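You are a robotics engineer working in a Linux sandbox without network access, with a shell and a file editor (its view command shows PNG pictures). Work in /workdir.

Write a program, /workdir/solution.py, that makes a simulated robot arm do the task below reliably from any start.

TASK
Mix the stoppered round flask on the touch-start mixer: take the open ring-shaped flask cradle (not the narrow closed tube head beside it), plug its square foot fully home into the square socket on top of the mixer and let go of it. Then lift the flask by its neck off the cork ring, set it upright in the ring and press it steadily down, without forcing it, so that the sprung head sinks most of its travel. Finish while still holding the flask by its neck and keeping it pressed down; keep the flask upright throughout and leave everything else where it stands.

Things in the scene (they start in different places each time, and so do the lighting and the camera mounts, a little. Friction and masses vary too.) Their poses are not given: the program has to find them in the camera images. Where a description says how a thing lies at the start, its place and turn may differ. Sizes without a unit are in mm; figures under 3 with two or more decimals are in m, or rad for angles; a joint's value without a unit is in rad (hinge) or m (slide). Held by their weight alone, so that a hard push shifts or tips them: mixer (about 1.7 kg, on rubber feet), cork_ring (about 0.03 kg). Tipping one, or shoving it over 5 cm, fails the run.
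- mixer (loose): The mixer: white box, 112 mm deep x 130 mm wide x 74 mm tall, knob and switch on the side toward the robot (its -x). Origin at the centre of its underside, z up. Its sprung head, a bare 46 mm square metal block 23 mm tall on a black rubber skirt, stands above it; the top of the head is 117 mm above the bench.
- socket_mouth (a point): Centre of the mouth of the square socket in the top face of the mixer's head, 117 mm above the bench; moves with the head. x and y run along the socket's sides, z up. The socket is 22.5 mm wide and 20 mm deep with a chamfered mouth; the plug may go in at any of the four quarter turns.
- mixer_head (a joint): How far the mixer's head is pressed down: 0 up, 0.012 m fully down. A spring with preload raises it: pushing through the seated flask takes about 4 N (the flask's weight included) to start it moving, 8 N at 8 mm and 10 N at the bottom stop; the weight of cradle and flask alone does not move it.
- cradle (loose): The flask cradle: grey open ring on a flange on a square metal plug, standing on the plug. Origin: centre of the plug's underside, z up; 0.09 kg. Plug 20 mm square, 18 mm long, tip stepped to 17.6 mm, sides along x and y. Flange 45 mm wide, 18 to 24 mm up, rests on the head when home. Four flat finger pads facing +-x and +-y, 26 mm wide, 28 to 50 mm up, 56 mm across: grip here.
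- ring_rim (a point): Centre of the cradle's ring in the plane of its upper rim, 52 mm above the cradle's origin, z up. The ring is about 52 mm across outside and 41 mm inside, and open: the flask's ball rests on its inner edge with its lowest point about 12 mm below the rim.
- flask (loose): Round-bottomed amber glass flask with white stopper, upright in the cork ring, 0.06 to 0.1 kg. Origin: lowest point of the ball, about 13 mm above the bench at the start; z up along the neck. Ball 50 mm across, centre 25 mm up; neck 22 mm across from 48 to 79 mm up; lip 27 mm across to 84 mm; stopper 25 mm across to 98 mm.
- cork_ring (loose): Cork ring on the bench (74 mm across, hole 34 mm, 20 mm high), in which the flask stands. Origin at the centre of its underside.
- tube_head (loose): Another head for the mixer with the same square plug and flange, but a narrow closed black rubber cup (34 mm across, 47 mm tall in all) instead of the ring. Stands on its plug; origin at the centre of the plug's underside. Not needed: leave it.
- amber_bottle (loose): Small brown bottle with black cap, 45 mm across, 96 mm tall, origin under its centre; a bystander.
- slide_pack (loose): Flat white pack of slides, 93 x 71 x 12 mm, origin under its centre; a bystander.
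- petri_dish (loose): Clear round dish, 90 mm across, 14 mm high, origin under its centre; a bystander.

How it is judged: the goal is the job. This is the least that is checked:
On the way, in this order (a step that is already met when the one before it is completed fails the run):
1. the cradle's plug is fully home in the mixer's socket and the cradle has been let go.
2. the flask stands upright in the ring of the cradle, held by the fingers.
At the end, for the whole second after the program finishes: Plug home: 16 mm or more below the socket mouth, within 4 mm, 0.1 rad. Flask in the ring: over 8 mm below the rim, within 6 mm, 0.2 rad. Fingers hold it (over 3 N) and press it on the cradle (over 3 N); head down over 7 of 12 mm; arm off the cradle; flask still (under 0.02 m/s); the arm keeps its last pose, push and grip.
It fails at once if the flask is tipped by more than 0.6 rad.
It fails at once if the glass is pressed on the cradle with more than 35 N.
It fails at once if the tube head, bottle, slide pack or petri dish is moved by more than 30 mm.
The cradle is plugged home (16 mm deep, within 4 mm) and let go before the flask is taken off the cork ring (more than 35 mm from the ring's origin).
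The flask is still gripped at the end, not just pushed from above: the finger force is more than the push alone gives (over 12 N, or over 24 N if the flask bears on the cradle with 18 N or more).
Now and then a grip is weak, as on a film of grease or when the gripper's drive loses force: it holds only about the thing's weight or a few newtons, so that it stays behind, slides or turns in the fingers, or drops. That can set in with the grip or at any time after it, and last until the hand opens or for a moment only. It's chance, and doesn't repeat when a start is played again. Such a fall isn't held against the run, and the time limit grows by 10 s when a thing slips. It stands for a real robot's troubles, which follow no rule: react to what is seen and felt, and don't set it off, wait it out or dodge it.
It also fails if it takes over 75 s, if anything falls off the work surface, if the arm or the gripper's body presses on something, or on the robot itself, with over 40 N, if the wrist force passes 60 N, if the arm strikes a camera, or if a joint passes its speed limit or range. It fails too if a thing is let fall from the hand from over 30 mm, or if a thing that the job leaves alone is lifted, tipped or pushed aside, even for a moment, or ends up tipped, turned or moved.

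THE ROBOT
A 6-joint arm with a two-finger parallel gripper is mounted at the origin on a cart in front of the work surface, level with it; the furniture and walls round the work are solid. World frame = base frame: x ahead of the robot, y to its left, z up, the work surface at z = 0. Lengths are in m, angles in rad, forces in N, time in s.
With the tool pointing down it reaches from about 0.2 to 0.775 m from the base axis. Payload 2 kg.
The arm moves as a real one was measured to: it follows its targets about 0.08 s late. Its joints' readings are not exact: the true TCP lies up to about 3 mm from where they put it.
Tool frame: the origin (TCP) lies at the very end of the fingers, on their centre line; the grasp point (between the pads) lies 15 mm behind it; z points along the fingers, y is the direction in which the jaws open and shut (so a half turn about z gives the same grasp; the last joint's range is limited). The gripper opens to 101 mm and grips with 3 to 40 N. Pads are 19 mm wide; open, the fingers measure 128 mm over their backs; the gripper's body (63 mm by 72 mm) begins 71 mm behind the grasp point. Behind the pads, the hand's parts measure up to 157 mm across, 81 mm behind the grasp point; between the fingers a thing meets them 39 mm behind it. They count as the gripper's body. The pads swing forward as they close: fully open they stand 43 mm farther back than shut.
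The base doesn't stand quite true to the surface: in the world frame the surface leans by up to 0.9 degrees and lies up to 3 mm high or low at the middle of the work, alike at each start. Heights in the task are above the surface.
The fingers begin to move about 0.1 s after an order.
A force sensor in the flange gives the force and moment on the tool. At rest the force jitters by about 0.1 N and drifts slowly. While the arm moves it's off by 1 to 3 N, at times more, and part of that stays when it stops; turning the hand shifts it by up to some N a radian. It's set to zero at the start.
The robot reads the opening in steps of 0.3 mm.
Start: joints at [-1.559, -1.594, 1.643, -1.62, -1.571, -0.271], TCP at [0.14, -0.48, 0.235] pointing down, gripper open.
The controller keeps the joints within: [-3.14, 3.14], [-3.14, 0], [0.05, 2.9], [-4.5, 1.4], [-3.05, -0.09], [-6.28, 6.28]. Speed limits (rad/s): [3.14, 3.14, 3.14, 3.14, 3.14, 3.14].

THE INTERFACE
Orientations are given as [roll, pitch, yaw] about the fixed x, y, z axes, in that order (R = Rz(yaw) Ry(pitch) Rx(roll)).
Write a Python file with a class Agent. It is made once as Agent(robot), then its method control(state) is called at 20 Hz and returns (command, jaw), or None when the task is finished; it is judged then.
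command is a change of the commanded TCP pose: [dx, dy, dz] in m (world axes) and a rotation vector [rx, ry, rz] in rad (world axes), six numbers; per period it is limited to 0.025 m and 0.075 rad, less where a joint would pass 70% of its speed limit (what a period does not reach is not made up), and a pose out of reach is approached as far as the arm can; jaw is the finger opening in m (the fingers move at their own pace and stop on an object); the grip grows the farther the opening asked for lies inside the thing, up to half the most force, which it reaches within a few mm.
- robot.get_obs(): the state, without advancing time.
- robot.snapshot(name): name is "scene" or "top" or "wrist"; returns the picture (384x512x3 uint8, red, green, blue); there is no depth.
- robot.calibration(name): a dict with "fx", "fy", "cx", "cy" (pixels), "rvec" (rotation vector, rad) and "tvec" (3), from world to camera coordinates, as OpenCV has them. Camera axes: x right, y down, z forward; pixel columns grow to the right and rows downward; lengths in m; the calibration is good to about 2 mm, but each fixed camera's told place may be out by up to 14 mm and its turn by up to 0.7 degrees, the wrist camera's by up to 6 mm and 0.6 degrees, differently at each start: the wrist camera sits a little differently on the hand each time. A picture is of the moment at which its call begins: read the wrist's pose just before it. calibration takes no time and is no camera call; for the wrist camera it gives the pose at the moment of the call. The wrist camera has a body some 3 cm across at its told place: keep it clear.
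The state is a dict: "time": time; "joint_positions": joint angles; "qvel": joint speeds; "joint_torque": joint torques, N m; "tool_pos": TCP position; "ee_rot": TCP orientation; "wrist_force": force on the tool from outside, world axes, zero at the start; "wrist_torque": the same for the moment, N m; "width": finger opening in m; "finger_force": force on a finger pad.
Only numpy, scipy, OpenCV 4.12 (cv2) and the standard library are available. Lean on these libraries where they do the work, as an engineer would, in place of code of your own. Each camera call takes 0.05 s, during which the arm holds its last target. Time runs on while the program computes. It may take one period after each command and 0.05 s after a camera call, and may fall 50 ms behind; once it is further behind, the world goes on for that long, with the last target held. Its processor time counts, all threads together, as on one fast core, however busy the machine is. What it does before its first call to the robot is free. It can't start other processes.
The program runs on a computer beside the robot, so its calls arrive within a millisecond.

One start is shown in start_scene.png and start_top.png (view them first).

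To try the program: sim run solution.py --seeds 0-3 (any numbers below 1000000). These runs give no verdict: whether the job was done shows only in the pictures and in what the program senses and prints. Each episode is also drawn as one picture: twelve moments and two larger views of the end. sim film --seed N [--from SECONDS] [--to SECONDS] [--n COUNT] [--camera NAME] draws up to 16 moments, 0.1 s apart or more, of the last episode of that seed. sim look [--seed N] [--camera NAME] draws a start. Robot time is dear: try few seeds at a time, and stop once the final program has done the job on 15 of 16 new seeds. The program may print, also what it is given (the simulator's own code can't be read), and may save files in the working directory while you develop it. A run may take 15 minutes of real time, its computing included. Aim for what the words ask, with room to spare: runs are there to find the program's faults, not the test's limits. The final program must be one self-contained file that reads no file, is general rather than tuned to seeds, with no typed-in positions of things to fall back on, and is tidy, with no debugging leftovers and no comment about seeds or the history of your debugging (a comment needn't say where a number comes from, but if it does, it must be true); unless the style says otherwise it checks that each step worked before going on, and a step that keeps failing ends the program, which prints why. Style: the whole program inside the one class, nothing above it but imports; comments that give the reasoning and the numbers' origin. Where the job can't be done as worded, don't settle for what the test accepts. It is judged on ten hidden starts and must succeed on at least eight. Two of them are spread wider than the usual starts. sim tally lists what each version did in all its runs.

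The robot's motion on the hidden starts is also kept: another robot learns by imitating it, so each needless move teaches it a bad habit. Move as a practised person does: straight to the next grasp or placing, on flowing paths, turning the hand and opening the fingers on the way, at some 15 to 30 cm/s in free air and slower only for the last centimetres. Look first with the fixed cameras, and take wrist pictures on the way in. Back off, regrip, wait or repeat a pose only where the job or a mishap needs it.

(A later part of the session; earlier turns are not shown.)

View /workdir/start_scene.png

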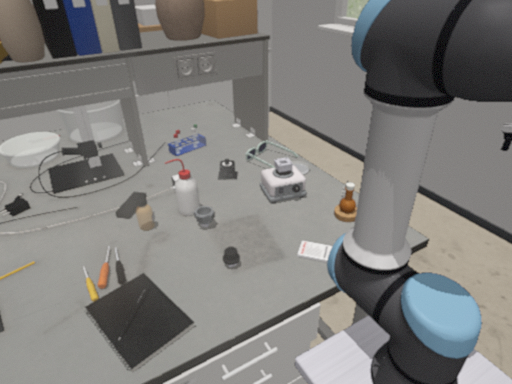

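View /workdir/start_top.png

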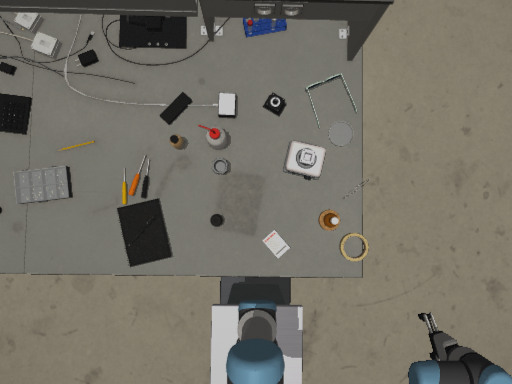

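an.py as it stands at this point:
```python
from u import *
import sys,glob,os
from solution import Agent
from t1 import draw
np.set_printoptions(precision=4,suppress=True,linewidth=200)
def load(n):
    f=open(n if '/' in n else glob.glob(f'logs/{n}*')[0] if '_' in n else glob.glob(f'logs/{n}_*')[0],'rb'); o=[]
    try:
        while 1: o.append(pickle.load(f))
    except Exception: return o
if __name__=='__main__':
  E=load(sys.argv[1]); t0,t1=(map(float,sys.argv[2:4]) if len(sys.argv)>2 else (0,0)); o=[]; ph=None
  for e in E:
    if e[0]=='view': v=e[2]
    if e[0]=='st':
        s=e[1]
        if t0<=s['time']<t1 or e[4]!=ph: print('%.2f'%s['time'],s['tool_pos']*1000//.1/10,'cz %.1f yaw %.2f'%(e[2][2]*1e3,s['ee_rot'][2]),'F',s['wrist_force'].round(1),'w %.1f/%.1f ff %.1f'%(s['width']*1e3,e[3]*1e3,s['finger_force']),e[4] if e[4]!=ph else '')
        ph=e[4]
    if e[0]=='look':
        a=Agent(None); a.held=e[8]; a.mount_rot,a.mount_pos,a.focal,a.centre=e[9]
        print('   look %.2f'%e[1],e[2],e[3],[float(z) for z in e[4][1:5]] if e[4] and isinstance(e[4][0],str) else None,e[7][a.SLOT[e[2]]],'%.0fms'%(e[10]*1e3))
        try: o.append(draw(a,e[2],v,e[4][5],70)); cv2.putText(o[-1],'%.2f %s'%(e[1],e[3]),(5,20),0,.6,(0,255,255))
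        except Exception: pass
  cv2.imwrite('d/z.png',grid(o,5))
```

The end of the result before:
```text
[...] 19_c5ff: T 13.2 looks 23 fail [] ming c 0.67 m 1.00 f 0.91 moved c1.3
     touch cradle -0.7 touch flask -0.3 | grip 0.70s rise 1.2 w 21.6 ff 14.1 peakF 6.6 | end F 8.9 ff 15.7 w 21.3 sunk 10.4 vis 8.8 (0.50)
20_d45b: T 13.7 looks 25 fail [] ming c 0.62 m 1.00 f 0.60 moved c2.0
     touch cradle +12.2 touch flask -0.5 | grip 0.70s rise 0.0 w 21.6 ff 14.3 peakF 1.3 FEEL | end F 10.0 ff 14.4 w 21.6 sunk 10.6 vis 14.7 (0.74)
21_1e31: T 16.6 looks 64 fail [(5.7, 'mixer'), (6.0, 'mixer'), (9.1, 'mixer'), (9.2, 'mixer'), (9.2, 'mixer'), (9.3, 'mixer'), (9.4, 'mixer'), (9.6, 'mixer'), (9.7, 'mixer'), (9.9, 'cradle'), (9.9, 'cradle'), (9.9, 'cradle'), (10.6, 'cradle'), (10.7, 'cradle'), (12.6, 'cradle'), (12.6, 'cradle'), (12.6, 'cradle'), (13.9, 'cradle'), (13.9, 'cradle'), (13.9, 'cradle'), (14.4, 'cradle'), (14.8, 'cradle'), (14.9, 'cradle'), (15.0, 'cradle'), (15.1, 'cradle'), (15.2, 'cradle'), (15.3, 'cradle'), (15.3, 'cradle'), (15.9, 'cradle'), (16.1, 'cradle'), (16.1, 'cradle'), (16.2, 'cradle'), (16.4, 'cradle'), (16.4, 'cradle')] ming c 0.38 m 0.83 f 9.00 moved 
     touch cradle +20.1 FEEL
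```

```bash
cd /workdir; cat > t8.py <<'E'
from an import *
for n in sys.argv[1:]:
    E=load(n); print('==',n); F=[]
    for e in E:
        if e[0]=='look' and e[2]=='mixer' and e[1]<9: print('  mix',round(e[1],2),e[3],[float(z) for z in e[4][1:5]] if e[4] else None,e[7][6:12],'cr',e[7][[12,14,16]],'cam',e[7][:6])
        if e[0]=='st' and 'feel' in e[4]: F.append(e)
        if e[0]=='touch' and e[2]=='cradle': print('  touch',round(e[1],2),round(e[3],4))
    if F:
        r=R.from_euler('z',-F[0][1]['ee_rot'][2]); print('  feel',len(F),r.apply(F[-1][1]['tool_pos']-F[0][1]['tool_pos'])*1e3)
E
python3 t8.py 12 13 11 17 20 10 14;  python3 an.py 21 | head -50
```

View /workdir/d/z.png

```text
== 12
  mix 4.95 True [0.39, 1.0, 4.0, 33.0] [ 0.5591 -0.0962  0.119  -0.002   0.0011 -1.2747] cr [ 0.0003 -0.0181  0.0008] cam [ 0.0021 -0.0022 -0.0009  0.0029  0.0026  0.0056]
  mix 5.2 True [0.58, 1.0, 8.0, 9.0] [ 0.5588 -0.0962  0.1179 -0.0051  0.0007 -1.283 ] cr [ 0.0003 -0.0181  0.0009] cam [ 0.0021 -0.0022 -0.0008  0.0031  0.0023  0.0055]
  mix 5.45 True [0.64, 1.0, 4.0, 6.0] [ 0.5589 -0.096   0.1186 -0.0048 -0.0078 -1.2823] cr [ 0.0003 -0.0181  0.0007] cam [ 0.0021 -0.0022 -0.0008  0.0032  0.0024  0.0055]
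  touch 5.95 0.1315
  touch 7.2 0.1167
  feel 17 [-0.6707  0.2066 -2.5452]
== 13
  mix 5.45 True [0.54, 1.0, 8.0, 32.0] [ 0.5499  0.0554  0.115   0.001  -0.0008 -1.2972] cr [-0.0013 -0.0203  0.0006] cam [ 0.0015  0.002  -0.0021  0.0024  0.0106  0.0019]
  mix 5.7 True [0.52, 1.0, 8.0, 7.0] [ 0.55    0.0556  0.115   0.0039 -0.004  -1.2952] cr [-0.0013 -0.0202  0.0009] cam [ 0.0014  0.0021 -0.0021  0.002   0.01    0.0027]
  mix 5.95 True [0.58, 1.0, 4.0, 6.0] [ 0.5499  0.0559  0.1154  0.0032 -0.0116 -1.2954] cr [-0.0013 -0.0204  0.0007] cam [ 0.0014  0.0021 -0.0021  0.0022  0.01    0.0028]
  touch 6.4 0.132
  touch 7.7 0.1157
  feel 17 [-0.7061  0.3125 -2.4323]
== 11
  mix 5.65 False [0.15, 0.33, 6.0, 32.0] [ 0.5    -0.1349  0.1134  0.      0.     -2.0944] cr [-0.0004 -0.0178 -0.0002] cam [ 0.0052  0.0013  0.002   0.0047 -0.0011  0.0034]
  mix 5.9 True [0.28, 0.88, 8.0, 32.0] [ 0.4983 -0.1431  0.1157  0.0011 -0.0026 -2.0422] cr [-0.0003 -0.0178 -0.0002] cam [ 0.0052  0.0012  0.002   0.0048 -0.0008  0.0034]
  mix 6.15 True [0.48, 1.0, 4.0, 8.0] [ 0.4981 -0.1429  0.1172  0.0017 -0.0095 -2.0411] cr [-0.0003 -0.0178  0.    ] cam [ 0.0053  0.0012  0.002   0.0051 -0.0004  0.0033]
  touch 6.55 0.1345
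  touch 8.0 0.1157
  feel 19 [-1.6187  0.3783 -2.4037]
== 17
  mix 5.6 False [0.13, 0.25, 8.0, 32.0] [ 0.5417 -0.0954  0.1142  0.      0.     -1.8326] cr [ 0.0001 -0.0193  0.0002] cam [-0.0008 -0.004  -0.0027 -0.0088 -0.0007  0.0059]
  mix 5.85 False [0.19, 0.25, 8.0, 32.0] [ 0.5417 -0.0954  0.1142  0.      0.     -1.8326] cr [ 0.0002 -0.0192 -0.0002] cam [-0.0008 -0.0041 -0.0028 -0.0085 -0.0006  0.0057]
  mix 6.05 True [0.48, 1.0, 4.0, 32.0] [ 0.5426 -0.1032  0.1157  0.0003 -0.0004 -1.81  ] cr [-0.0001 -0.0195  0.0005] cam [-0.0008 -0.0041 -0.0028 -0.0083 -0.0008  0.0056]
  touch 6.7 0.1329
  touch 7.9 0.1173
  feel 16 [-0.3219  0.3147 -2.5656]
== 20
  mix 5.9 True [0.41, 1.0, 8.0, 31.0] [ 0.5065 -0.088   0.116  -0.0105 -0.007  -0.416 ] cr [-0.0018 -0.0206  0.0005] cam [ 0.0039  0.0009 -0.0048  0.0021  0.0056  0.0068]
  mix 6.2 True [0.52, 1.0, 8.0, 7.0] [ 0.5066 -0.088   0.1164 -0.0097 -0.0063 -0.4173] cr [-0.0019 -0.0207  0.0006] cam [ 0.0038  0.001  -0.0048  0.0019  0.0048  0.007 ]
  mix 6.5 True [0.61, 1.0, 4.0, 6.0] [ 0.5068 -0.0874  0.1175 -0.0063 -0.0132 -0.415 ] cr [-0.0017 -0.0204  0.0005] cam [ 0.0037  0.0011 -0.0047  0.0013  0.0044  0.0075]
  touch 7.0 0.1321
  feel 15 [-0.5899 -0.0085 -2.5341]
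== 10
  mix 5.3 True [0.62, 1.0, 8.0, 28.0] [ 0.6405 -0.0358  0.1171  0.0086 -0.0063 -1.9224] cr [-0.0014 -0.0211  0.0006] cam [ 0.0051 -0.0037  0.0026 -0.004   0.0058 -0.0011]
  mix 5.65 True [0.6, 1.0, 8.0, 7.0] [ 0.6405 -0.0355  0.1175  0.0063 -0.0063 -1.9216] cr [-0.0014 -0.0211  0.0007] cam [ 0.005  -0.0036  0.0027 -0.0044  0.0051 -0.0003]
  mix 6.0 True [0.61, 1.0, 4.0, 6.0] [ 0.6406 -0.0353  0.1179  0.0059 -0.008  -1.9213] cr [-0.0015 -0.0213  0.0008] cam [ 0.0049 -0.0036  0.0027 -0.0043  0.0046 -0.    ]
  touch 6.85 0.1198
== 14
  mix 6.05 True [0.56, 1.0, 4.0, 30.0] [ 0.5337  0.0733  0.1151  0.0005 -0.     -1.898 ] cr [-0.0006 -0.0206  0.001 ] cam [-0.0011 -0.0003 -0.0035 -0.0022  0.0064  0.0028]
  mix 6.55 True [0.61, 1.0, 8.0, 10.0] [ 0.534   0.0735  0.1149  0.0026 -0.0007 -1.8957] cr [-0.0006 -0.0206  0.0004] cam [-0.0012 -0.0004 -0.0035 -0.0019  0.0061  0.0027]
  mix 6.85 True [0.55, 1.0, 8.0, 7.0] [ 0.5342  0.0737  0.1152  0.0078  0.0003 -1.8939] cr [-0.0005 -0.0205  0.0007] cam [-0.0013 -0.0004 -0.0034 -0.0019  0.0056  0.0027]
  mix 7.1 True [0.57, 1.0, 4.0, 6.0] [ 0.5343  0.0735  0.1152  0.0092 -0.     -1.8933] cr [-0.0006 -0.0206  0.0007] cam [-0.0013 -0.0004 -0.0034 -0.0018  0.0052  0.0028]
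  touch 7.95 0.1164
0.00 [ 139.5 -480.2  234.9] cz 234.9 yaw -1.29 F [0. 0. 0.] w 100.8/66.0 ff 0.0 _fit_cradle/_reach/_travel
   look 2.70 cradle True [0.34, 0.58, 113.0, 41.0] [ 0.5175  0.1602 -0.0035 -0.0007 -0.0013 -0.7772] 198ms
   look 3.05 cradle True [0.35, 0.7, 126.0, 8.0] [ 0.5167  0.1581 -0.0031 -0.004   0.0002 -0.7796] 68ms
   look 3.30 cradle True [0.47, 0.72, 113.0, 7.0] [ 0.5167  0.1573 -0.0045 -0.0048 -0.0014 -0.7817] 48ms
3.90 [516.5 157.2  15.1] cz 14.0 yaw -0.78 F [-0.2  0.6 -0.5] w 65.9/51.0 ff 0.0 _fit_cradle/_grip_cradle/_fingers_settled
4.10 [516.7 157.2  13.9] cz 15.7 yaw -0.78 F [-2.1 -0.5  8.7] w 55.7/51.0 ff 17.5 _fit_cradle/_carry/_travel
   look 4.30 cradle True [0.49, 0.77, 94.0, 22.0] [-0.0021 -0.     -0.0197 -0.0001  0.0115 -0.0005] 80ms
   look 4.30 cradle True [0.51, 0.77, 94.0, 13.0] [-0.0016 -0.     -0.0195 -0.0003  0.0004 -0.0009] 36ms
   look 4.80 cradle True [0.52, 0.78, 94.0, 22.0] [-0.002   0.     -0.0198 -0.0008  0.0073 -0.0015] 78ms
   look 4.80 cradle True [0.53, 0.79, 94.0, 13.0] [-0.0017  0.     -0.0197 -0.0012  0.0002 -0.002 ] 36ms
   look 5.40 cradle True [0.49, 0.74, 94.0, 22.0] [-0.0028 -0.     -0.0199 -0.0014  0.0262 -0.0026] 76ms
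   look 5.40 cradle True [0.5, 0.74, 94.0, 13.0] [-0.0016 -0.     -0.0195 -0.0018  0.0003 -0.0031] 44ms
   look 5.40 mixer True [0.21, 0.83, 6.0, 30.0] [ 0.6369 -0.1015  0.1136  0.0019 -0.0041 -0.2   ] 52ms
   look 5.70 cradle True [0.48, 0.76, 94.0, 22.0] [-0.0026 -0.0001 -0.0198 -0.0019  0.0225 -0.0037] 84ms
   look 5.70 cradle True [0.49, 0.74, 94.0, 13.0] [-0.0016 -0.0001 -0.0196 -0.0022  0.0005 -0.0042] 40ms
   look 5.70 mixer False [0.14, 0.12, 8.0, 9.0] [ 0.637  -0.1015  0.1137  0.0019 -0.0041 -0.1998] 24ms
   look 5.95 cradle True [0.5, 0.72, 93.0, 22.0] [-0.0026 -0.     -0.0198 -0.0024  0.0208 -0.0042] 76ms
   look 5.95 cradle True [0.5, 0.71, 94.0, 13.0] [-0.0016 -0.     -0.0196 -0.0024  0.0006 -0.0043] 40ms
   look 5.95 mixer False [0.17, 0.0, 4.0, 9.0] [ 0.637  -0.1015  0.1137  0.0019 -0.004  -0.1998] 20ms
6.30 [ 638.5 -101.9  134.2] cz 131.1 yaw -0.20 F [-2.3  0.2  5. ] w 55.7/51.0 ff 21.5 _fit_cradle/_feel_for_socket
8.20 [ 638.5 -103.6  131.7] cz 132.0 yaw -0.20 F [-1.2  1.8  5.6] w 55.7/51.0 ff 21.6 _fit_cradle/_slide
   look 9.05 cradle True [0.49, 0.68, 93.0, 22.0] [-0.0026 -0.     -0.0198 -0.0028  0.0221 -0.0047] 80ms
   look 9.05 cradle True [0.5, 0.67, 94.0, 13.0] [-0.0017 -0.     -0.0196 -0.0028  0.0005 -0.0051] 40ms
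   look 9.05 mixer False None [ 0.637  -0.1015  0.1137  0.0019 -0.004  -0.1998] 24ms
9.05 [ 638.  -104.3  145.7] cz 147.3 yaw -0.20 F [-1.2  0.1 -2. ] w 55.7/51.0 ff 21.1 _fit_cradle/_travel
   look 9.15 cradle True [0.49, 0.71, 93.0, 22.0] [-0.0025 -0.     -0.0198 -0.0032  0.0199 -0.0053] 80ms
   look 9.15 cradle True [0.5, 0.69, 94.0, 13.0] [-0.0016 -0.0001 -0.0196 -0.0032  0.0004 -0.0056] 40ms
   look 9.15 mixer False None [ 0.637  -0.1015  0.1137  0.0019 -0.004  -0.1998] 24ms
   look 9.25 cradle True [0.49, 0.69, 93.0, 22.0] [-0.0025 -0.0001 -0.0198 -0.0031  0.0183 -0.0058] 80ms
   look 9.25 cradle True [0.5, 0.68, 94.0, 13.0] [-0.0017 -0.0001 -0.0196 -0.0031  0.0004 -0.0061] 40ms
   look 9.25 mixer False None [ 0.637  -0.1015  0.1137  0.0019 -0.004  -0.1998] 24ms
   look 9.35 cradle True [0.48, 0.68, 93.0, 22.0] [-0.0024 -0.0001 -0.0197 -0.0033  0.0185 -0.0066] 76ms
   look 9.35 cradle True [0.5, 0.66, 94.0, 13.0] [-0.0014 -0.0001 -0.0193 -0.0035  0.0005 -0.0068] 36ms
   look 9.35 mixer False None [ 0.637  -0.1015  0.1137  0.0019 -0.004  -0.1998] 24ms
   look 9.45 cradle True [0.48, 0.7, 93.0, 22.0] [-0.0024 -0.0001 -0.0198 -0.0037  0.0166 -0.0071] 72ms
   look 9.45 cradle True [0.5, 0.68, 94.0, 13.0] [-0.0017 -0.0001 -0.0196 -0.0038  0.0003 -0.0073] 36ms
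   look 9.45 mixer False None [ 0.637  -0.1015  0.1137  0.0019 -0.004  -0.1998] 24ms
   look 9.55 cradle True [0.49, 0.7, 93.0, 22.0] [-0.0024 -0.0001 -0.0197 -0.0038  0.0177 -0.0074] 80ms
   look 9.55 cradle True [0.51, 0.68, 94.0, 13.0] [-0.0015 -0.0001 -0.0194 -0.0039  0.0003 -0.0076] 40ms
   look 9.55 mixer False None [ 0.637  -0.1015  0.1137  0.0019 -0.004  -0.1998] 24ms
   look 9.65 cradle True [0.49, 0.69, 93.0, 22.0] [-0.0027 -0.0001 -0.0197 -0.0041  0.0249 -0.008 ] 75ms
   look 9.65 cradle True [0.5, 0.69, 94.0, 13.0] [-0.0016 -0.0001 -0.0195 -0.0043  0.0003 -0.0083] 40ms
   look 9.65 mixer False None [ 0.637  -0.1015  0.1137  0.0019 -0.004  -0.1998] 23ms
9.65 [ 638.4 -102.1  146.9] cz 147.0 yaw -0.20 F [-0.9  0.2 -1.4] w 55.7/66.0 ff 21.1 _fit_cradle/_let_go/_fingers_settled
   look 9.90 cradle False [0.3, 0.29, 112.0, 23.0] [ 0.637  -0.1015  0.0957  0.      0.     -0.1998] 76ms
   look 9.90 cradle False [0.31, 0.33, 112.0, 35.0] [ 0.637  -0.1015  0.0957  0.      0.     -0.1998] 182ms
   look 9.90 cradle False [0.31, 0.34, 112.0, 60.0] [ 0.637  -0.1015  0.0957  0.      0.     -0.1998] 228ms
9.90 [ 638.4 -102.1  146.9] cz 148.7 yaw -0.20 F [-0.9  0.1 -0.2] w 65.6/66.0 ff 0.0 _fit_cradle/_reach/_travel
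   look 10.60 cradle False [0.29, 0.27, 112.0, 60.0] [ 0.637  -0.1015  0.0957  0.      0.     -0.1998] 280ms
   look 10.70 cradle False [0.3, 0.34, 112.0, 60.0] [ 0.637  -0.1015  0.0957  0.      0.     -0.1998] 288ms
Exception ignored on flushing sys.stdout:
BrokenPipeError: [Errno 32] Broken pipe
```

```text
read_image /workdir/d/z.png failed: ret.returncode=1, ret.stderr=b'convert: the picture is 2000x4800 pixels; each side may be at most 4096\n'
```

```bash
cd /workdir; cat > t9.py <<'E'
from an import *
A=[];b=[];o=[]
for n in range(6,21):
    E=load(str(n)); got={}
    for e in E:
        if e[0]=='look' and e[3] and e[2]!=e[8]:
            if e[2]=='cradle' and 'mixer' in got: continue
            if e[2]=='flask' and e[1]>got.get('t',0)+1.5 and 'flask' in got: continue
            got[e[2]]=e[7][Agent.SLOT[e[2]]]
            if e[2]=='flask': got['t']=e[1]
    for i,(k,h) in enumerate((('mixer',.117),('cradle',0),('flask',.013))):
        A.append([got[k][0]-.55,got[k][1],*np.eye(3)[i]]); b.append(got[k][2]-h)
A=np.array(A);b=np.array(b); c=np.linalg.lstsq(A,b,rcond=None)[0]; print(c,(b-A@c).reshape(-1,3).std(0),np.sqrt(np.diag(np.linalg.inv(A.T@A)))*(b-A@c).std())
for n in (21,17,11):
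    E=load(str(n)); k=0
    for e in E:
        if e[0]=='view': v=e[2]
        if e[0]=='look' and e[2]=='mixer' and k<3:
            k+=1; a=Agent(None); a.held=e[8]; a.mount_rot,a.mount_pos,a.focal,a.centre=e[9]; c=a._pixels('mixer',np.zeros((1,3)),v,e[5])[0]
            f=np.repeat(a._spot_field(v.image)*400,3,2).clip(0,255).astype('u1'); o+=[crop(v.image,c,70,320),crop(f,c,70,320)]
cv2.imwrite('d/z.png',grid(o,6))
E
python3 t9.py
```

View /workdir/d/z.png

```text
[ 0.0108 -0.0097 -0.0007 -0.0017 -0.0021] [0.0006 0.0009 0.0009] [0.0019 0.0024 0.0002 0.0005 0.0005]
```

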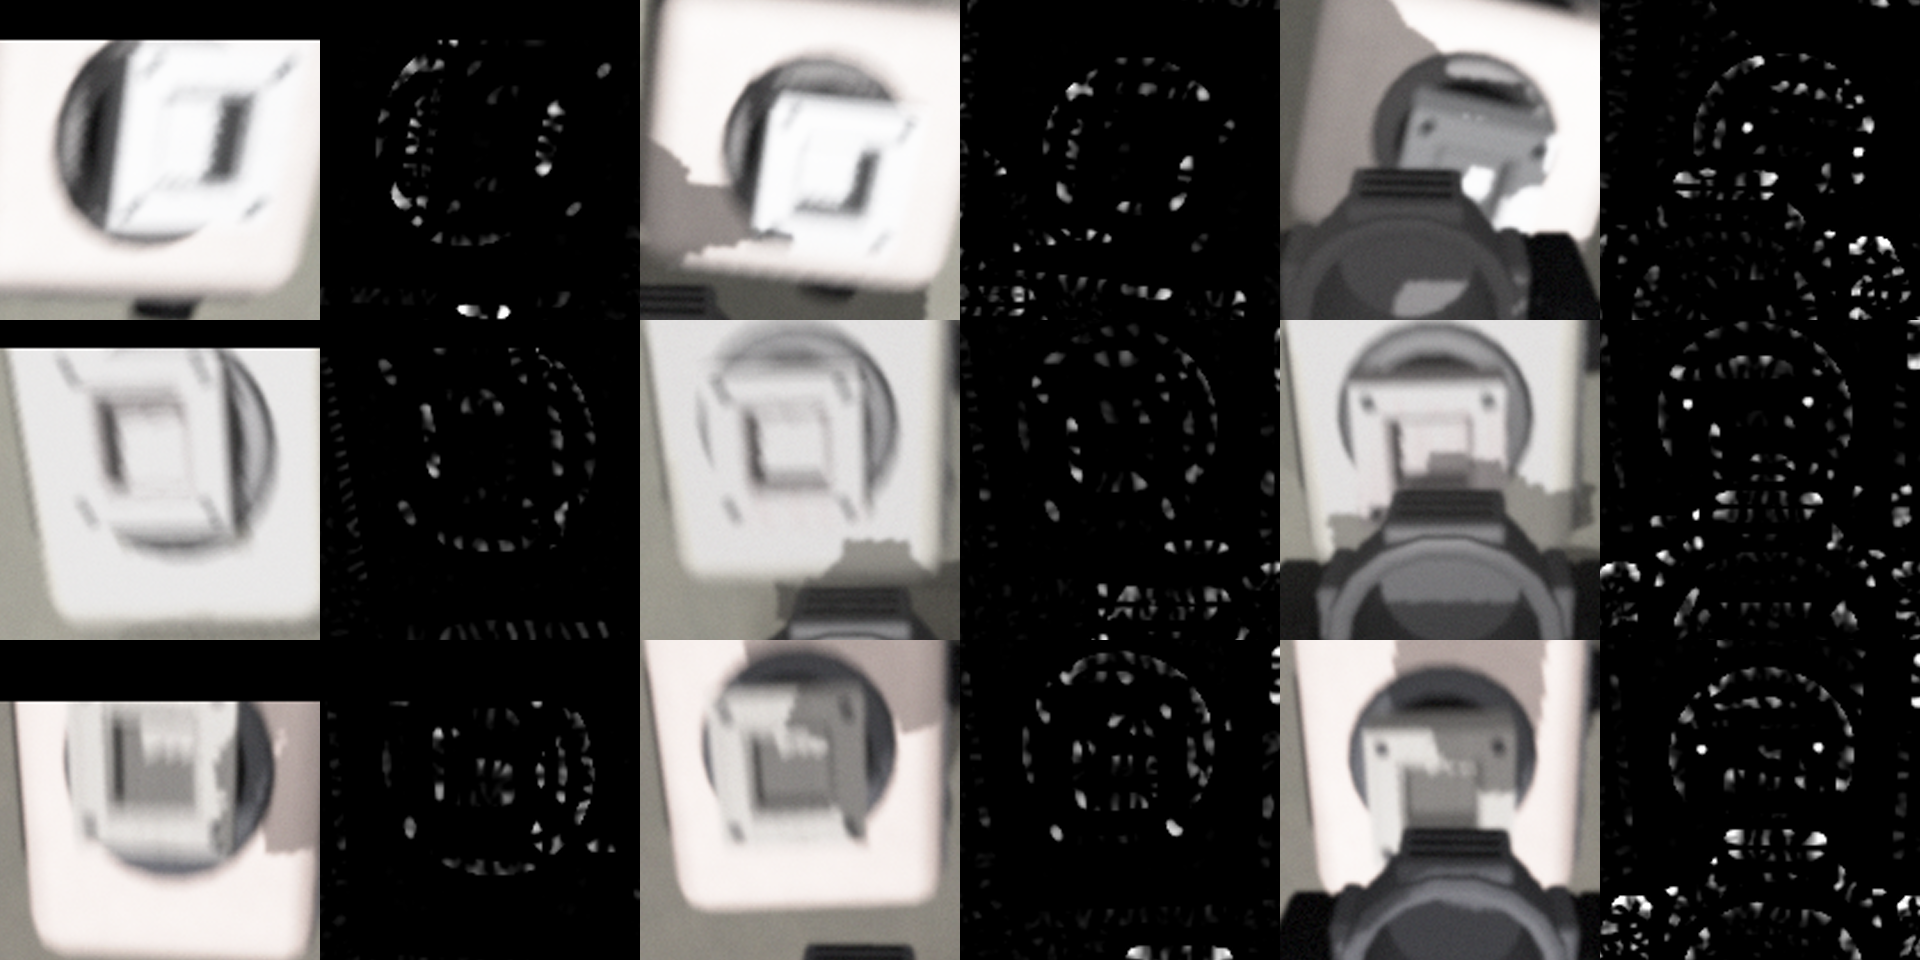

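```bash
cd /workdir; python3 an.py 12 12.9 21 | awk '$1>12.5 || $2>12.5 && $1=="look"' | awk 'NR%2==0 || /_|look/' | cut -c1-150; python3 an.py 20 7 8.6 | awk '$1>6.9&&$1<8.7' | awk 'NR%2==0||/_/'; cat > t10.py <<'E'
from an import *
o=[]
for n in (0,7,10,14,16,19):
    E=load(str(n)); L=[]
    for e in E:
        if e[0]=='view': v=e[2]
        if e[0]=='look' and e[2]=='mixer': L.append((v,e))
    for v,e in L[-2:]:
        a=Agent(None); a.held=e[8]; a.mount_rot,a.mount_pos,a.focal,a.centre=e[9]; x=L[-1][1][7]; c=a._pixels('mixer',np.array([[0,0,-.015]]),v,x)[0]; im=crop(v.image,c,65,480)
        t=np.linspace(0,6.283,40); sq=np.array([[np.cos(u),np.sin(u),0] for u in t]); sq/=abs(sq).max(1,keepdims=True)
        for P in (a._arc(.034,-.042,t)[:,:3],sq*.023,sq*.013):
            for p in (a._pixels('mixer',P,v,x)-c)*240/65+240: cv2.circle(im,tuple(np.round(p).astype(int).tolist()),1,(0,255,0),-1)
        o.append(im)
cv2.imwrite('d/z.png',grid(o,4))
E
python3 t10.py
```

View /workdir/d/z.png

```text
   look 2.50 cradle True [0.48, 0.77, 105.0, 42.0] [ 0.5709  0.0692 -0.0029 -0.      0.0025  0.3942] 223ms
   look 2.80 cradle True [0.59, 0.78, 125.0, 8.0] [ 0.5706  0.0693 -0.0037 -0.0013  0.0082 -1.1855] 48ms
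   look 3.00 cradle True [0.64, 0.85, 113.0, 7.0] [ 0.5704  0.0684 -0.0036 -0.003   0.0072 -1.1875] 48ms
   look 3.15 cradle True [0.6, 0.77, 112.0, 6.0] [ 0.5704  0.0678 -0.0036 -0.0036  0.005  -1.186 ] 48ms
   look 4.15 cradle True [0.58, 0.8, 94.0, 22.0] [-0.0006 -0.     -0.0185 -0.0003  0.0158 -0.0002] 75ms
   look 4.15 cradle True [0.58, 0.79, 94.0, 13.0] [ 0.0002 -0.     -0.0182 -0.0005  0.0007 -0.0004] 36ms
   look 4.65 cradle True [0.58, 0.76, 94.0, 22.0] [-0.0006  0.     -0.0183 -0.0007  0.0183 -0.0003] 83ms
   look 4.65 cradle True [0.58, 0.77, 94.0, 13.0] [ 0.0003  0.     -0.018  -0.0008  0.0011 -0.0003] 43ms
   look 4.95 cradle True [0.57, 0.78, 94.0, 22.0] [-0.0004  0.     -0.0182 -0.0011  0.0158 -0.0004] 75ms
   look 4.95 cradle True [0.58, 0.74, 94.0, 13.0] [ 0.0003  0.     -0.0181 -0.0012  0.0007 -0.0004] 40ms
   look 4.95 mixer True [0.39, 1.0, 4.0, 33.0] [ 0.5591 -0.0962  0.119  -0.002   0.0011 -1.2747] 48ms
   look 5.20 cradle True [0.59, 0.8, 94.0, 22.0] [-0.0004 -0.     -0.0183 -0.0014  0.0141 -0.0006] 68ms
   look 5.20 cradle True [0.59, 0.78, 94.0, 13.0] [ 0.0003 -0.     -0.0181 -0.0015  0.0009 -0.0007] 36ms
   look 5.20 mixer True [0.58, 1.0, 8.0, 9.0] [ 0.5588 -0.0962  0.1179 -0.0051  0.0007 -1.283 ] 28ms
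   look 5.45 cradle True [0.57, 0.77, 94.0, 22.0] [-0.0003 -0.     -0.0183 -0.0017  0.0113 -0.0009] 87ms
   look 5.45 cradle True [0.57, 0.77, 94.0, 13.0] [ 0.0003 -0.     -0.0181 -0.0018  0.0006 -0.001 ] 44ms
   look 5.45 mixer True [0.64, 1.0, 4.0, 6.0] [ 0.5589 -0.096   0.1186 -0.0048 -0.0078 -1.2823] 20ms
   look 7.40 cradle True [0.58, 0.79, 112.0, 27.0] [ 0.5588 -0.0945  0.0987  0.0006  0.0005 -1.2802] 88ms
   look 7.95 flask True [0.52, 0.85, 62.0, 20.0] [ 0.4203 -0.2325  0.0125 -0.0072 -0.0034  0.0113] 40ms
   look 8.40 flask True [0.66, 0.83, 70.0, 8.0] [ 0.4215 -0.232   0.0144 -0.0048 -0.0001  0.0182] 44ms
   look 8.65 flask True [0.6, 0.74, 70.0, 6.0] [ 0.4216 -0.2317  0.0139 -0.003  -0.0008  0.1856] 44ms
   look 8.85 flask True [0.54, 0.8, 70.0, 6.0] [ 0.4219 -0.2314  0.0138 -0.0017 -0.0008  0.2921] 44ms
   look 10.30 flask True [0.62, 1.0, 46.0, 20.0] [-0.0004  0.0001 -0.0468  0.0004  0.0021 -0.    ] 43ms
   look 10.30 flask True [0.62, 0.98, 46.0, 12.0] [-0.0004  0.0001 -0.0471  0.0008  0.0003 -0.    ] 44ms
   look 10.80 flask True [0.69, 0.98, 46.0, 20.0] [-0.0005  0.0002 -0.0471  0.0008  0.0024 -0.    ] 39ms
   look 10.80 flask True [0.68, 0.96, 46.0, 12.0] [-0.0005  0.0002 -0.0472  0.001   0.0003 -0.    ] 40ms
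12.60 [558.6 -94.8 176.8] cz 175.2 yaw -1.28 F [-0.3  0.1  8.2] w 22.7/15.5 ff 12.1 _mix_flask/_press/_wait
12.90 [558.6 -94.8 175.9] cz 176.1 yaw -1.28 F [0.  0.5 8.9] w 22.7/15.5 ff 12.0 _mix_flask/_press/_slide
13.00 [558.6 -94.8 176.4] cz 178.0 yaw -1.28 F [0.4 0.2 7.5] w 22.7/15.5 ff 12.3 
13.10 [558.6 -94.8 178.2] cz 179.9 yaw -1.28 F [-0.1  0.7  6.5] w 22.7/15.5 ff 12.6 
13.20 [558.5 -94.7 180. ] cz 181.8 yaw -1.28 F [-0.1  0.9  5. ] w 22.7/15.5 ff 12.9 
13.30 [558.5 -94.7 181.8] cz 183.7 yaw -1.28 F [0.5 0.9 5. ] w 22.7/15.5 ff 13.2 
13.40 [558.5 -94.7 183.6] cz 185.5 yaw -1.28 F [-0.1  0.2  3.8] w 22.7/15.5 ff 13.5 
13.50 [558.4 -94.7 185.4] cz 186.5 yaw -1.28 F [0.2 0.2 3. ] w 22.7/39.0 ff 13.9 _mix_flask/_press/_let_go/_fingers_settled
13.60 [558.4 -94.7 186.6] cz 186.5 yaw -1.28 F [0.1 0.3 2.2] w 22.7/39.0 ff 14.3 
13.70 [558.3 -94.6 186.5] cz 186.5 yaw -1.28 F [ 0.1  0.7 -0.1] w 34.1/39.0 ff 0.0 
   look 13.75 flask True [0.55, 0.78, 68.0, 36.0] [ 0.5587 -0.095   0.1407 -0.0004 -0.0057 -1.2825] 40ms
13.75 [558.2 -94.6 186.4] cz 186.9 yaw -1.28 F [ 0.1  0.6 -0.3] w 38.6/39.0 ff 0.0 _mix_flask/_reach/_travel
13.85 [558.3 -94.6 186.5] cz 186.9 yaw -1.28 F [-0.1  0.9 -0.2] w 38.9/29.0 ff 0.0 _mix_flask/_grip_flask/_wait
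13.90 [558.4 -94.9 186.7] cz 186.9 yaw -1.28 F [ 0.4  1.  -0.4] w 38.9/27.5 ff 0.0 _mix_flask/_grip_flask
14.00 [558.6 -95.  186.9] cz 186.9 yaw -1.28 F [ 0.2  0.9 -0.5] w 34.1/24.5 ff 0.0 
14.10 [558.6 -95.  186.8] cz 186.9 yaw -1.28 F [ 0.4  1.  -0.7] w 26.1/21.5 ff 0.2 
14.20 [558.7 -95.1 186.9] cz 186.9 yaw -1.28 F [0.2 0.5 0.6] w 23.6/18.5 ff 8.9 
14.30 [558.7 -95.1 187. ] cz 186.9 yaw -1.28 F [0.  0.7 1.4] w 23.0/15.5 ff 14.3 
14.35 [558.7 -95.1 187. ] cz 186.9 yaw -1.28 F [-0.2  0.8  1. ] w 23.0/15.5 ff 14.3 _mix_flask/_grip_flask/_fingers_settled
14.40 [558.7 -95.1 187. ] cz 186.9 yaw -1.28 F [0.3 0.6 1. ] w 23.0/15.5 ff 14.3 
14.50 [558.7 -95.1 187. ] cz 186.9 yaw -1.28 F [0.3 0.8 0.8] w 23.0/15.5 ff 14.3 
14.55 [558.7 -95.1 187. ] cz 188.7 yaw -1.28 F [-0.   0.6  1.1] w 23.0/15.5 ff 14.3 _mix_flask/_carry/_travel
14.60 [558.6 -95.  187.1] cz 192.2 yaw -1.28 F [ 0.4  0.9 -0.2] w 23.0/15.5 ff 14.8 
14.70 [558.4 -94.9 190.5] cz 204.4 yaw -1.28 F [ 0.1  0.  -2.3] w 23.0/15.5 ff 15.5 
14.80 [558.4 -94.9 200.9] cz 222.6 yaw -1.28 F [ 0.4  0.8 -2.6] w 23.0/15.5 ff 15.5 
14.90 [558.6 -95.  217.6] cz 235.8 yaw -1.28 F [-0.7  0.1 -1.5] w 23.0/15.5 ff 15.4 
15.00 [558.8 -95.1 232.5] cz 241.2 yaw -1.28 F [-0.4 -0.2  0.7] w 23.0/15.5 ff 15.4 
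15.10 [558.9 -95.1 239.9] cz 232.1 yaw -1.28 F [0.5 0.1 1. ] w 23.0/15.5 ff 15.4 
15.20 [558.7 -94.6 234.6] cz 215.9 yaw -1.28 F [0.3 1.  0.2] w 23.0/15.5 ff 15.4 
15.30 [558.5 -94.3 220.3] cz 200.9 yaw -1.28 F [ 0.   1.1 -1.1] w 23.0/15.5 ff 15.4 
15.40 [558.2 -94.1 204.4] cz 193.2 yaw -1.28 F [-0.1  1.1 -2.3] w 23.0/15.5 ff 15.5 
15.50 [558.1 -94.1 194.7] cz 189.2 yaw -1.28 F [ 0.2  0.9 -0.5] w 23.0/15.5 ff 15.5 
15.60 [558.2 -94.1 190. ] cz 185.2 yaw -1.28 F [ 0.3  0.5 -0.7] w 23.0/15.5 ff 15.4 
15.70 [558.4 -94.2 186.1] cz 182.2 yaw -1.28 F [0.4 0.  4.3] w 23.0/15.5 ff 13.6 _mix_flask/_press/_slide
15.80 [558.5 -94.3 183.2] cz 180.2 yaw -1.28 F [0.1 0.3 5.7] w 23.0/15.5 ff 13.0 
15.90 [558.6 -94.3 181.1] cz 178.2 yaw -1.28 F [0.3 0.1 6.8] w 23.0/15.5 ff 12.7 
16.00 [558.6 -94.3 179.2] cz 176.2 yaw -1.28 F [0.1 0.6 7.1] w 23.0/15.5 ff 12.4 
16.10 [558.7 -94.3 177.4] cz 175.8 yaw -1.28 F [-0.1  0.6  7.8] w 23.0/15.5 ff 12.2 _mix_flask/_press/_wait
16.20 [558.7 -94.3 176.6] cz 175.8 yaw -1.28 F [-0.   0.2  8.2] w 23.0/15.5 ff 12.1 
16.30 [558.8 -94.4 176.6] cz 175.8 yaw -1.28 F [-0.4  0.1  8.3] w 23.0/15.5 ff 12.1 
16.40 [558.8 -94.4 176.6] cz 176.8 yaw -1.28 F [-0.3 -0.1  8.5] w 23.0/15.5 ff 12.1 _mix_flask/_press/_slide
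16.50 [558.7 -94.3 177.1] cz 178.7 yaw -1.28 F [-0.   0.5  7.4] w 23.0/15.5 ff 12.4 
16.60 [558.7 -94.3 178.8] cz 180.5 yaw -1.28 F [0.2 0.6 6.6] w 23.0/15.5 ff 12.7 
16.70 [558.7 -94.3 180.6] cz 182.4 yaw -1.28 F [0.5 0.5 5.8] w 23.0/15.5 ff 13.1 
16.80 [558.6 -94.3 182.4] cz 184.3 yaw -1.28 F [-0.1  0.7  5. ] w 23.0/15.5 ff 13.5 
16.90 [558.6 -94.3 184.2] cz 186.2 yaw -1.28 F [0.1 0.5 3.6] w 23.0/15.5 ff 13.9 
17.00 [558.5 -94.3 186. ] cz 187.1 yaw -1.28 F [0.1 0.2 3.1] w 23.0/39.0 ff 14.3 _mix_flask/_press/_let_go/_fingers_settled
17.10 [558.5 -94.2 187.1] cz 187.1 yaw -1.28 F [ 0.7  0.6 -0. ] w 23.0/39.0 ff 15.8 
17.20 [558.3 -94.2 187. ] cz 187.1 yaw -1.28 F [ 0.5  0.9 -0.9] w 34.4/39.0 ff 0.3 
   look 17.25 flask True [0.4, 0.6, 53.0, 36.0] [ 0.5515 -0.0959  0.1431  0.0007 -0.0087 -1.2794] 40ms
17.25 [558.3 -94.2 187. ] cz 188.9 yaw -1.28 F [ 0.5  0.6 -1.2] w 38.6/39.0 ff 0.3 _mix_flask/_reach/_travel
17.40 [558.2 -94.1 188.1] cz 197.6 yaw -1.28 F [ 0.8  1.2 -2.1] w 38.9/39.0 ff 0.4 
   look 17.50 flask False [0.41, 0.33, 70.0, 60.0] [ 0.5515 -0.0959  0.1431  0.0007 -0.0087 -1.2794] 64ms
17.60 [558.5 -94.3 204.3] cz 214.7 yaw -1.28 F [-0.5  0.2 -1.1] w 38.9/39.0 ff 0.0 
17.70 [558.4 -94.2 212.3] cz 213.0 yaw -1.28 F [0.  1.2 0.2] w 38.9/39.0 ff 0.0 
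17.80 [558.7 -94.3 214.1] cz 200.5 yaw -1.28 F [0.4 0.5 0.7] w 38.9/39.0 ff 0.0 
17.90 [558.2 -94.4 204.1] cz 191.2 yaw -1.28 F [-1.   0.7  0.2] w 38.9/39.0 ff 0.0 
18.00 [556.3 -94.6 193.4] cz 194.9 yaw -1.28 F [ 0.3  0.8 -0.8] w 38.9/39.0 ff 0.1 
   look 18.10 flask True [0.51, 0.61, 61.0, 60.0] [ 0.5651 -0.098   0.1441  0.0395 -0.0302 -1.2104] 68ms
18.20 [552.9 -95.7 200.7] cz 216.9 yaw -1.28 F [-0.4  0.1 -1.5] w 38.9/39.0 ff 0.0 
18.30 [556.3 -96.4 212.8] cz 234.2 yaw -1.28 F [ 0.7  0.2 -0.3] w 38.9/39.0 ff 0.0 
18.40 [561.  -97.4 229.6] cz 246.0 yaw -1.28 F [1.2 0.4 0.4] w 38.9/39.0 ff 0.0 
   look 18.45 flask True [0.5, 0.46, 70.0, 7.0] [ 0.5649 -0.0978  0.1428  0.035  -0.0463 -1.049 ] 40ms
18.45 [562.5 -97.7 237.2] cz 248.8 yaw -1.28 F [ 0.6 -0.3  1. ] w 38.9/39.0 ff 0.0 
18.60 [564.2 -97.9 247.4] cz 243.3 yaw -1.28 F [0.5 0.6 0.3] w 38.9/39.0 ff 0.0 
18.70 [564.9 -98.  245.1] cz 228.8 yaw -1.28 F [0.5 0.4 1.3] w 38.9/39.0 ff 0.0 
18.80 [565.  -98.  232.6] cz 210.1 yaw -1.28 F [1.  0.6 1.6] w 38.9/39.0 ff 0.0 
18.90 [564.9 -97.9 214.8] cz 198.0 yaw -1.28 F [ 0.4  0.3 -0.4] w 38.9/39.0 ff 0.0 
19.00 [564.7 -97.8 200.8] cz 192.5 yaw -1.28 F [-0.1  0.3  0.3] w 38.9/39.0 ff 0.0 
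19.10 [564.7 -97.8 193.5] cz 189.7 yaw -1.28 F [-0.5 -0.   0.8] w 38.9/39.0 ff 0.0 
19.20 [564.8 -97.8 190.2] cz 189.0 yaw -1.28 F [-0.2  0.4 -0. ] w 38.9/29.0 ff 0.0 _mix_flask/_grip_flask/_wait
19.25 [564.8 -97.8 189.3] cz 189.0 yaw -1.28 F [-0.1  0.8 -0.1] w 38.9/27.5 ff 0.0 _mix_flask/_grip_flask
19.30 [564.8 -97.8 189. ] cz 189.0 yaw -1.28 F [0.1 0.5 0.5] w 38.9/26.0 ff 0.0 
19.40 [564.8 -97.8 189. ] cz 189.0 yaw -1.28 F [0.2 0.7 0.5] w 28.1/23.0 ff 0.0 
19.50 [564.8 -97.9 189. ] cz 189.2 yaw -1.28 F [-0.6  0.6  1.7] w 25.6/20.0 ff 16.0 
19.60 [564.8 -97.9 189.1] cz 189.2 yaw -1.28 F [-0.3  0.7  0.9] w 25.3/17.0 ff 17.5 
19.70 [564.8 -97.9 189.2] cz 189.2 yaw -1.28 F [-0.3  0.9  0.7] w 25.3/15.5 ff 17.5 _mix_flask/_grip_flask/_fingers_settled
19.80 [564.8 -97.9 189.2] cz 189.2 yaw -1.28 F [-0.2  0.7  0.8] w 25.3/15.5 ff 17.5 
19.90 [564.8 -97.8 189.2] cz 189.2 yaw -1.28 F [-0.2  0.7  0.6] w 25.3/31.0 ff 17.5 
20.00 [564.8 -97.8 189.2] cz 189.2 yaw -1.28 F [-0.2  0.8  0.6] w 30.1/31.0 ff 0.0 
20.05 [564.8 -97.8 189.2] cz 188.2 yaw -1.28 F [-0.3  0.9  0.1] w 31.0/31.0 ff 0.0 _mix_flask/_grip_flask/_slide
20.10 [564.9 -97.8 189.1] cz 187.2 yaw -1.28 F [-0.1  0.7  0.6] w 31.0/31.0 ff 0.0 
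20.15 [564.9 -97.9 188.6] cz 187.2 yaw -1.28 F [-0.1  0.6  0.4] w 31.0/31.0 ff 0.0 _mix_flask/_grip_flask/_wait
20.20 [564.9 -97.8 187.7] cz 187.2 yaw -1.28 F [-0.1  0.2  0.2] w 31.0/31.0 ff 0.0 
20.30 [564.8 -97.8 187.1] cz 187.2 yaw -1.28 F [0.3 0.1 0.3] w 31.0/29.0 ff 0.0 
20.35 [564.8 -97.8 187.1] cz 187.2 yaw -1.28 F [0.3 0.2 0.1] w 31.0/27.5 ff 0.0 _mix_flask/_grip_flask
20.40 [564.8 -97.8 187.2] cz 187.2 yaw -1.28 F [ 0.2 -0.   0.4] w 31.0/26.0 ff 0.0 
20.50 [564.8 -97.8 187.2] cz 187.2 yaw -1.28 F [0.5 0.2 0.3] w 27.5/23.0 ff 0.0 
20.60 [564.8 -97.9 187.2] cz 187.3 yaw -1.28 F [-0.3  0.1  1.5] w 25.0/20.0 ff 8.0 
20.70 [564.8 -97.9 187.3] cz 187.6 yaw -1.28 F [-0.8  0.1  1.7] w 24.1/17.0 ff 16.4 
20.80 [564.8 -97.9 187.5] cz 187.6 yaw -1.28 F [-0.6  0.2  0.8] w 24.1/15.5 ff 16.6 _mix_flask/_grip_flask/_fingers_settled
20.90 [564.8 -97.9 187.5] cz 187.6 yaw -1.28 F [-0.5  0.2  0.6] w 24.1/15.5 ff 16.6 
21.15 [564.8 -97.8 187.5] cz 186.6 yaw -1.28 F [ 0.   0.4 -0.4] w 31.0/31.0 ff 0.4 _mix_flask/_grip_flask/_slide
21.25 [564.9 -97.8 186.9] cz 185.6 yaw -1.28 F [ 0.4  0.1 -0.1] w 31.0/31.0 ff 0.4 _mix_flask/_grip_flask/_wait
21.45 [564.8 -97.8 185.5] cz 185.6 yaw -1.28 F [0.2 0.5 0.1] w 31.0/27.5 ff 0.0 _mix_flask/_grip_flask
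21.90 [564.8 -98.  186.4] cz 186.3 yaw -1.28 F [-1.9 -0.   3.4] w 21.6/15.5 ff 14.6 _mix_flask/_grip_flask/_fingers_settled
22.10 [564.8 -97.9 186.4] cz 188.0 yaw -1.28 F [-1.9 -0.1  3.2] w 21.6/15.5 ff 14.6 _mix_flask/_carry/_travel
23.30 [558.5 -94.4 185.9] cz 182.0 yaw -1.28 F [ 0.5 -1.   4.1] w 21.6/15.5 ff 15.1 _mix_flask/_press/_slide
23.70 [558.8 -94.7 177.3] cz 175.6 yaw -1.28 F [ 0.7 -1.7  8.2] w 21.6/15.5 ff 15.0 _mix_flask/_press/_wait
7.00 [508.3 -88.2 131.1] cz 128.2 yaw -0.42 F [-0.9 -1.8  2.4] w 55.7/51.0 ff 20.2 _fit_cradle/_feel_for_socket
7.05 [508.4 -88.2 129.5] cz 128.2 yaw -0.41 F [-1.6 -1.5  4.7] w 55.7/51.0 ff 20.0 
7.15 [508.7 -88.4 128.4] cz 128.2 yaw -0.41 F [-4.5 -0.2  6. ] w 55.7/51.0 ff 20.0 
7.25 [509.1 -88.5 128.2] cz 128.2 yaw -0.41 F [-7.4  0.2  6.4] w 55.7/51.0 ff 20.0 
7.35 [509.1 -88.5 128. ] cz 128.2 yaw -0.41 F [-7.4  0.3  5.8] w 55.7/51.0 ff 20.1 
7.45 [508.8 -88.4 128.2] cz 128.2 yaw -0.41 F [-4.5 -0.5  5.6] w 55.7/51.0 ff 20.1 
7.55 [508.5 -88.3 128.4] cz 128.2 yaw -0.41 F [-1.4 -2.3  5.1] w 55.7/51.0 ff 20.0 
7.65 [508.1 -88.1 128.6] cz 128.2 yaw -0.42 F [ 0.7 -2.3  5.3] w 55.7/51.0 ff 20.0 
7.75 [507.3 -87.7 128.5] cz 126.4 yaw -0.42 F [ 0.6 -2.  -0.6] w 55.7/51.0 ff 21.7 _fit_cradle/_travel
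7.85 [506.5 -87.4 127. ] cz 122.3 yaw -0.41 F [ 0.5 -1.9 -0.1] w 55.7/51.0 ff 21.7 
7.95 [506.4 -87.3 123.2] cz 118.5 yaw -0.41 F [-0.4 -2.8 -0.4] w 55.7/51.0 ff 21.7 
8.05 [506.4 -87.3 119.4] cz 117.0 yaw -0.41 F [ 0.2 -2.3 -0.4] w 55.7/51.0 ff 21.7 
8.15 [506.3 -87.3 117.3] cz 116.9 yaw -0.41 F [-0.2 -1.6 -0.5] w 55.7/66.0 ff 21.7 _fit_cradle/_let_go/_fingers_settled
8.25 [506.3 -87.3 116.8] cz 116.9 yaw -0.41 F [ 0.  -1.9 -0.5] w 55.7/66.0 ff 21.7 
8.35 [506.4 -87.3 116.9] cz 118.7 yaw -0.41 F [ 0.2 -1.5  0.6] w 65.6/66.0 ff 0.0 _mix_flask/_reach/_travel
8.50 [506.3 -87.3 118. ] cz 127.4 yaw -0.41 F [ 0.4 -2.2 -0.6] w 65.9/66.0 ff 0.0
```

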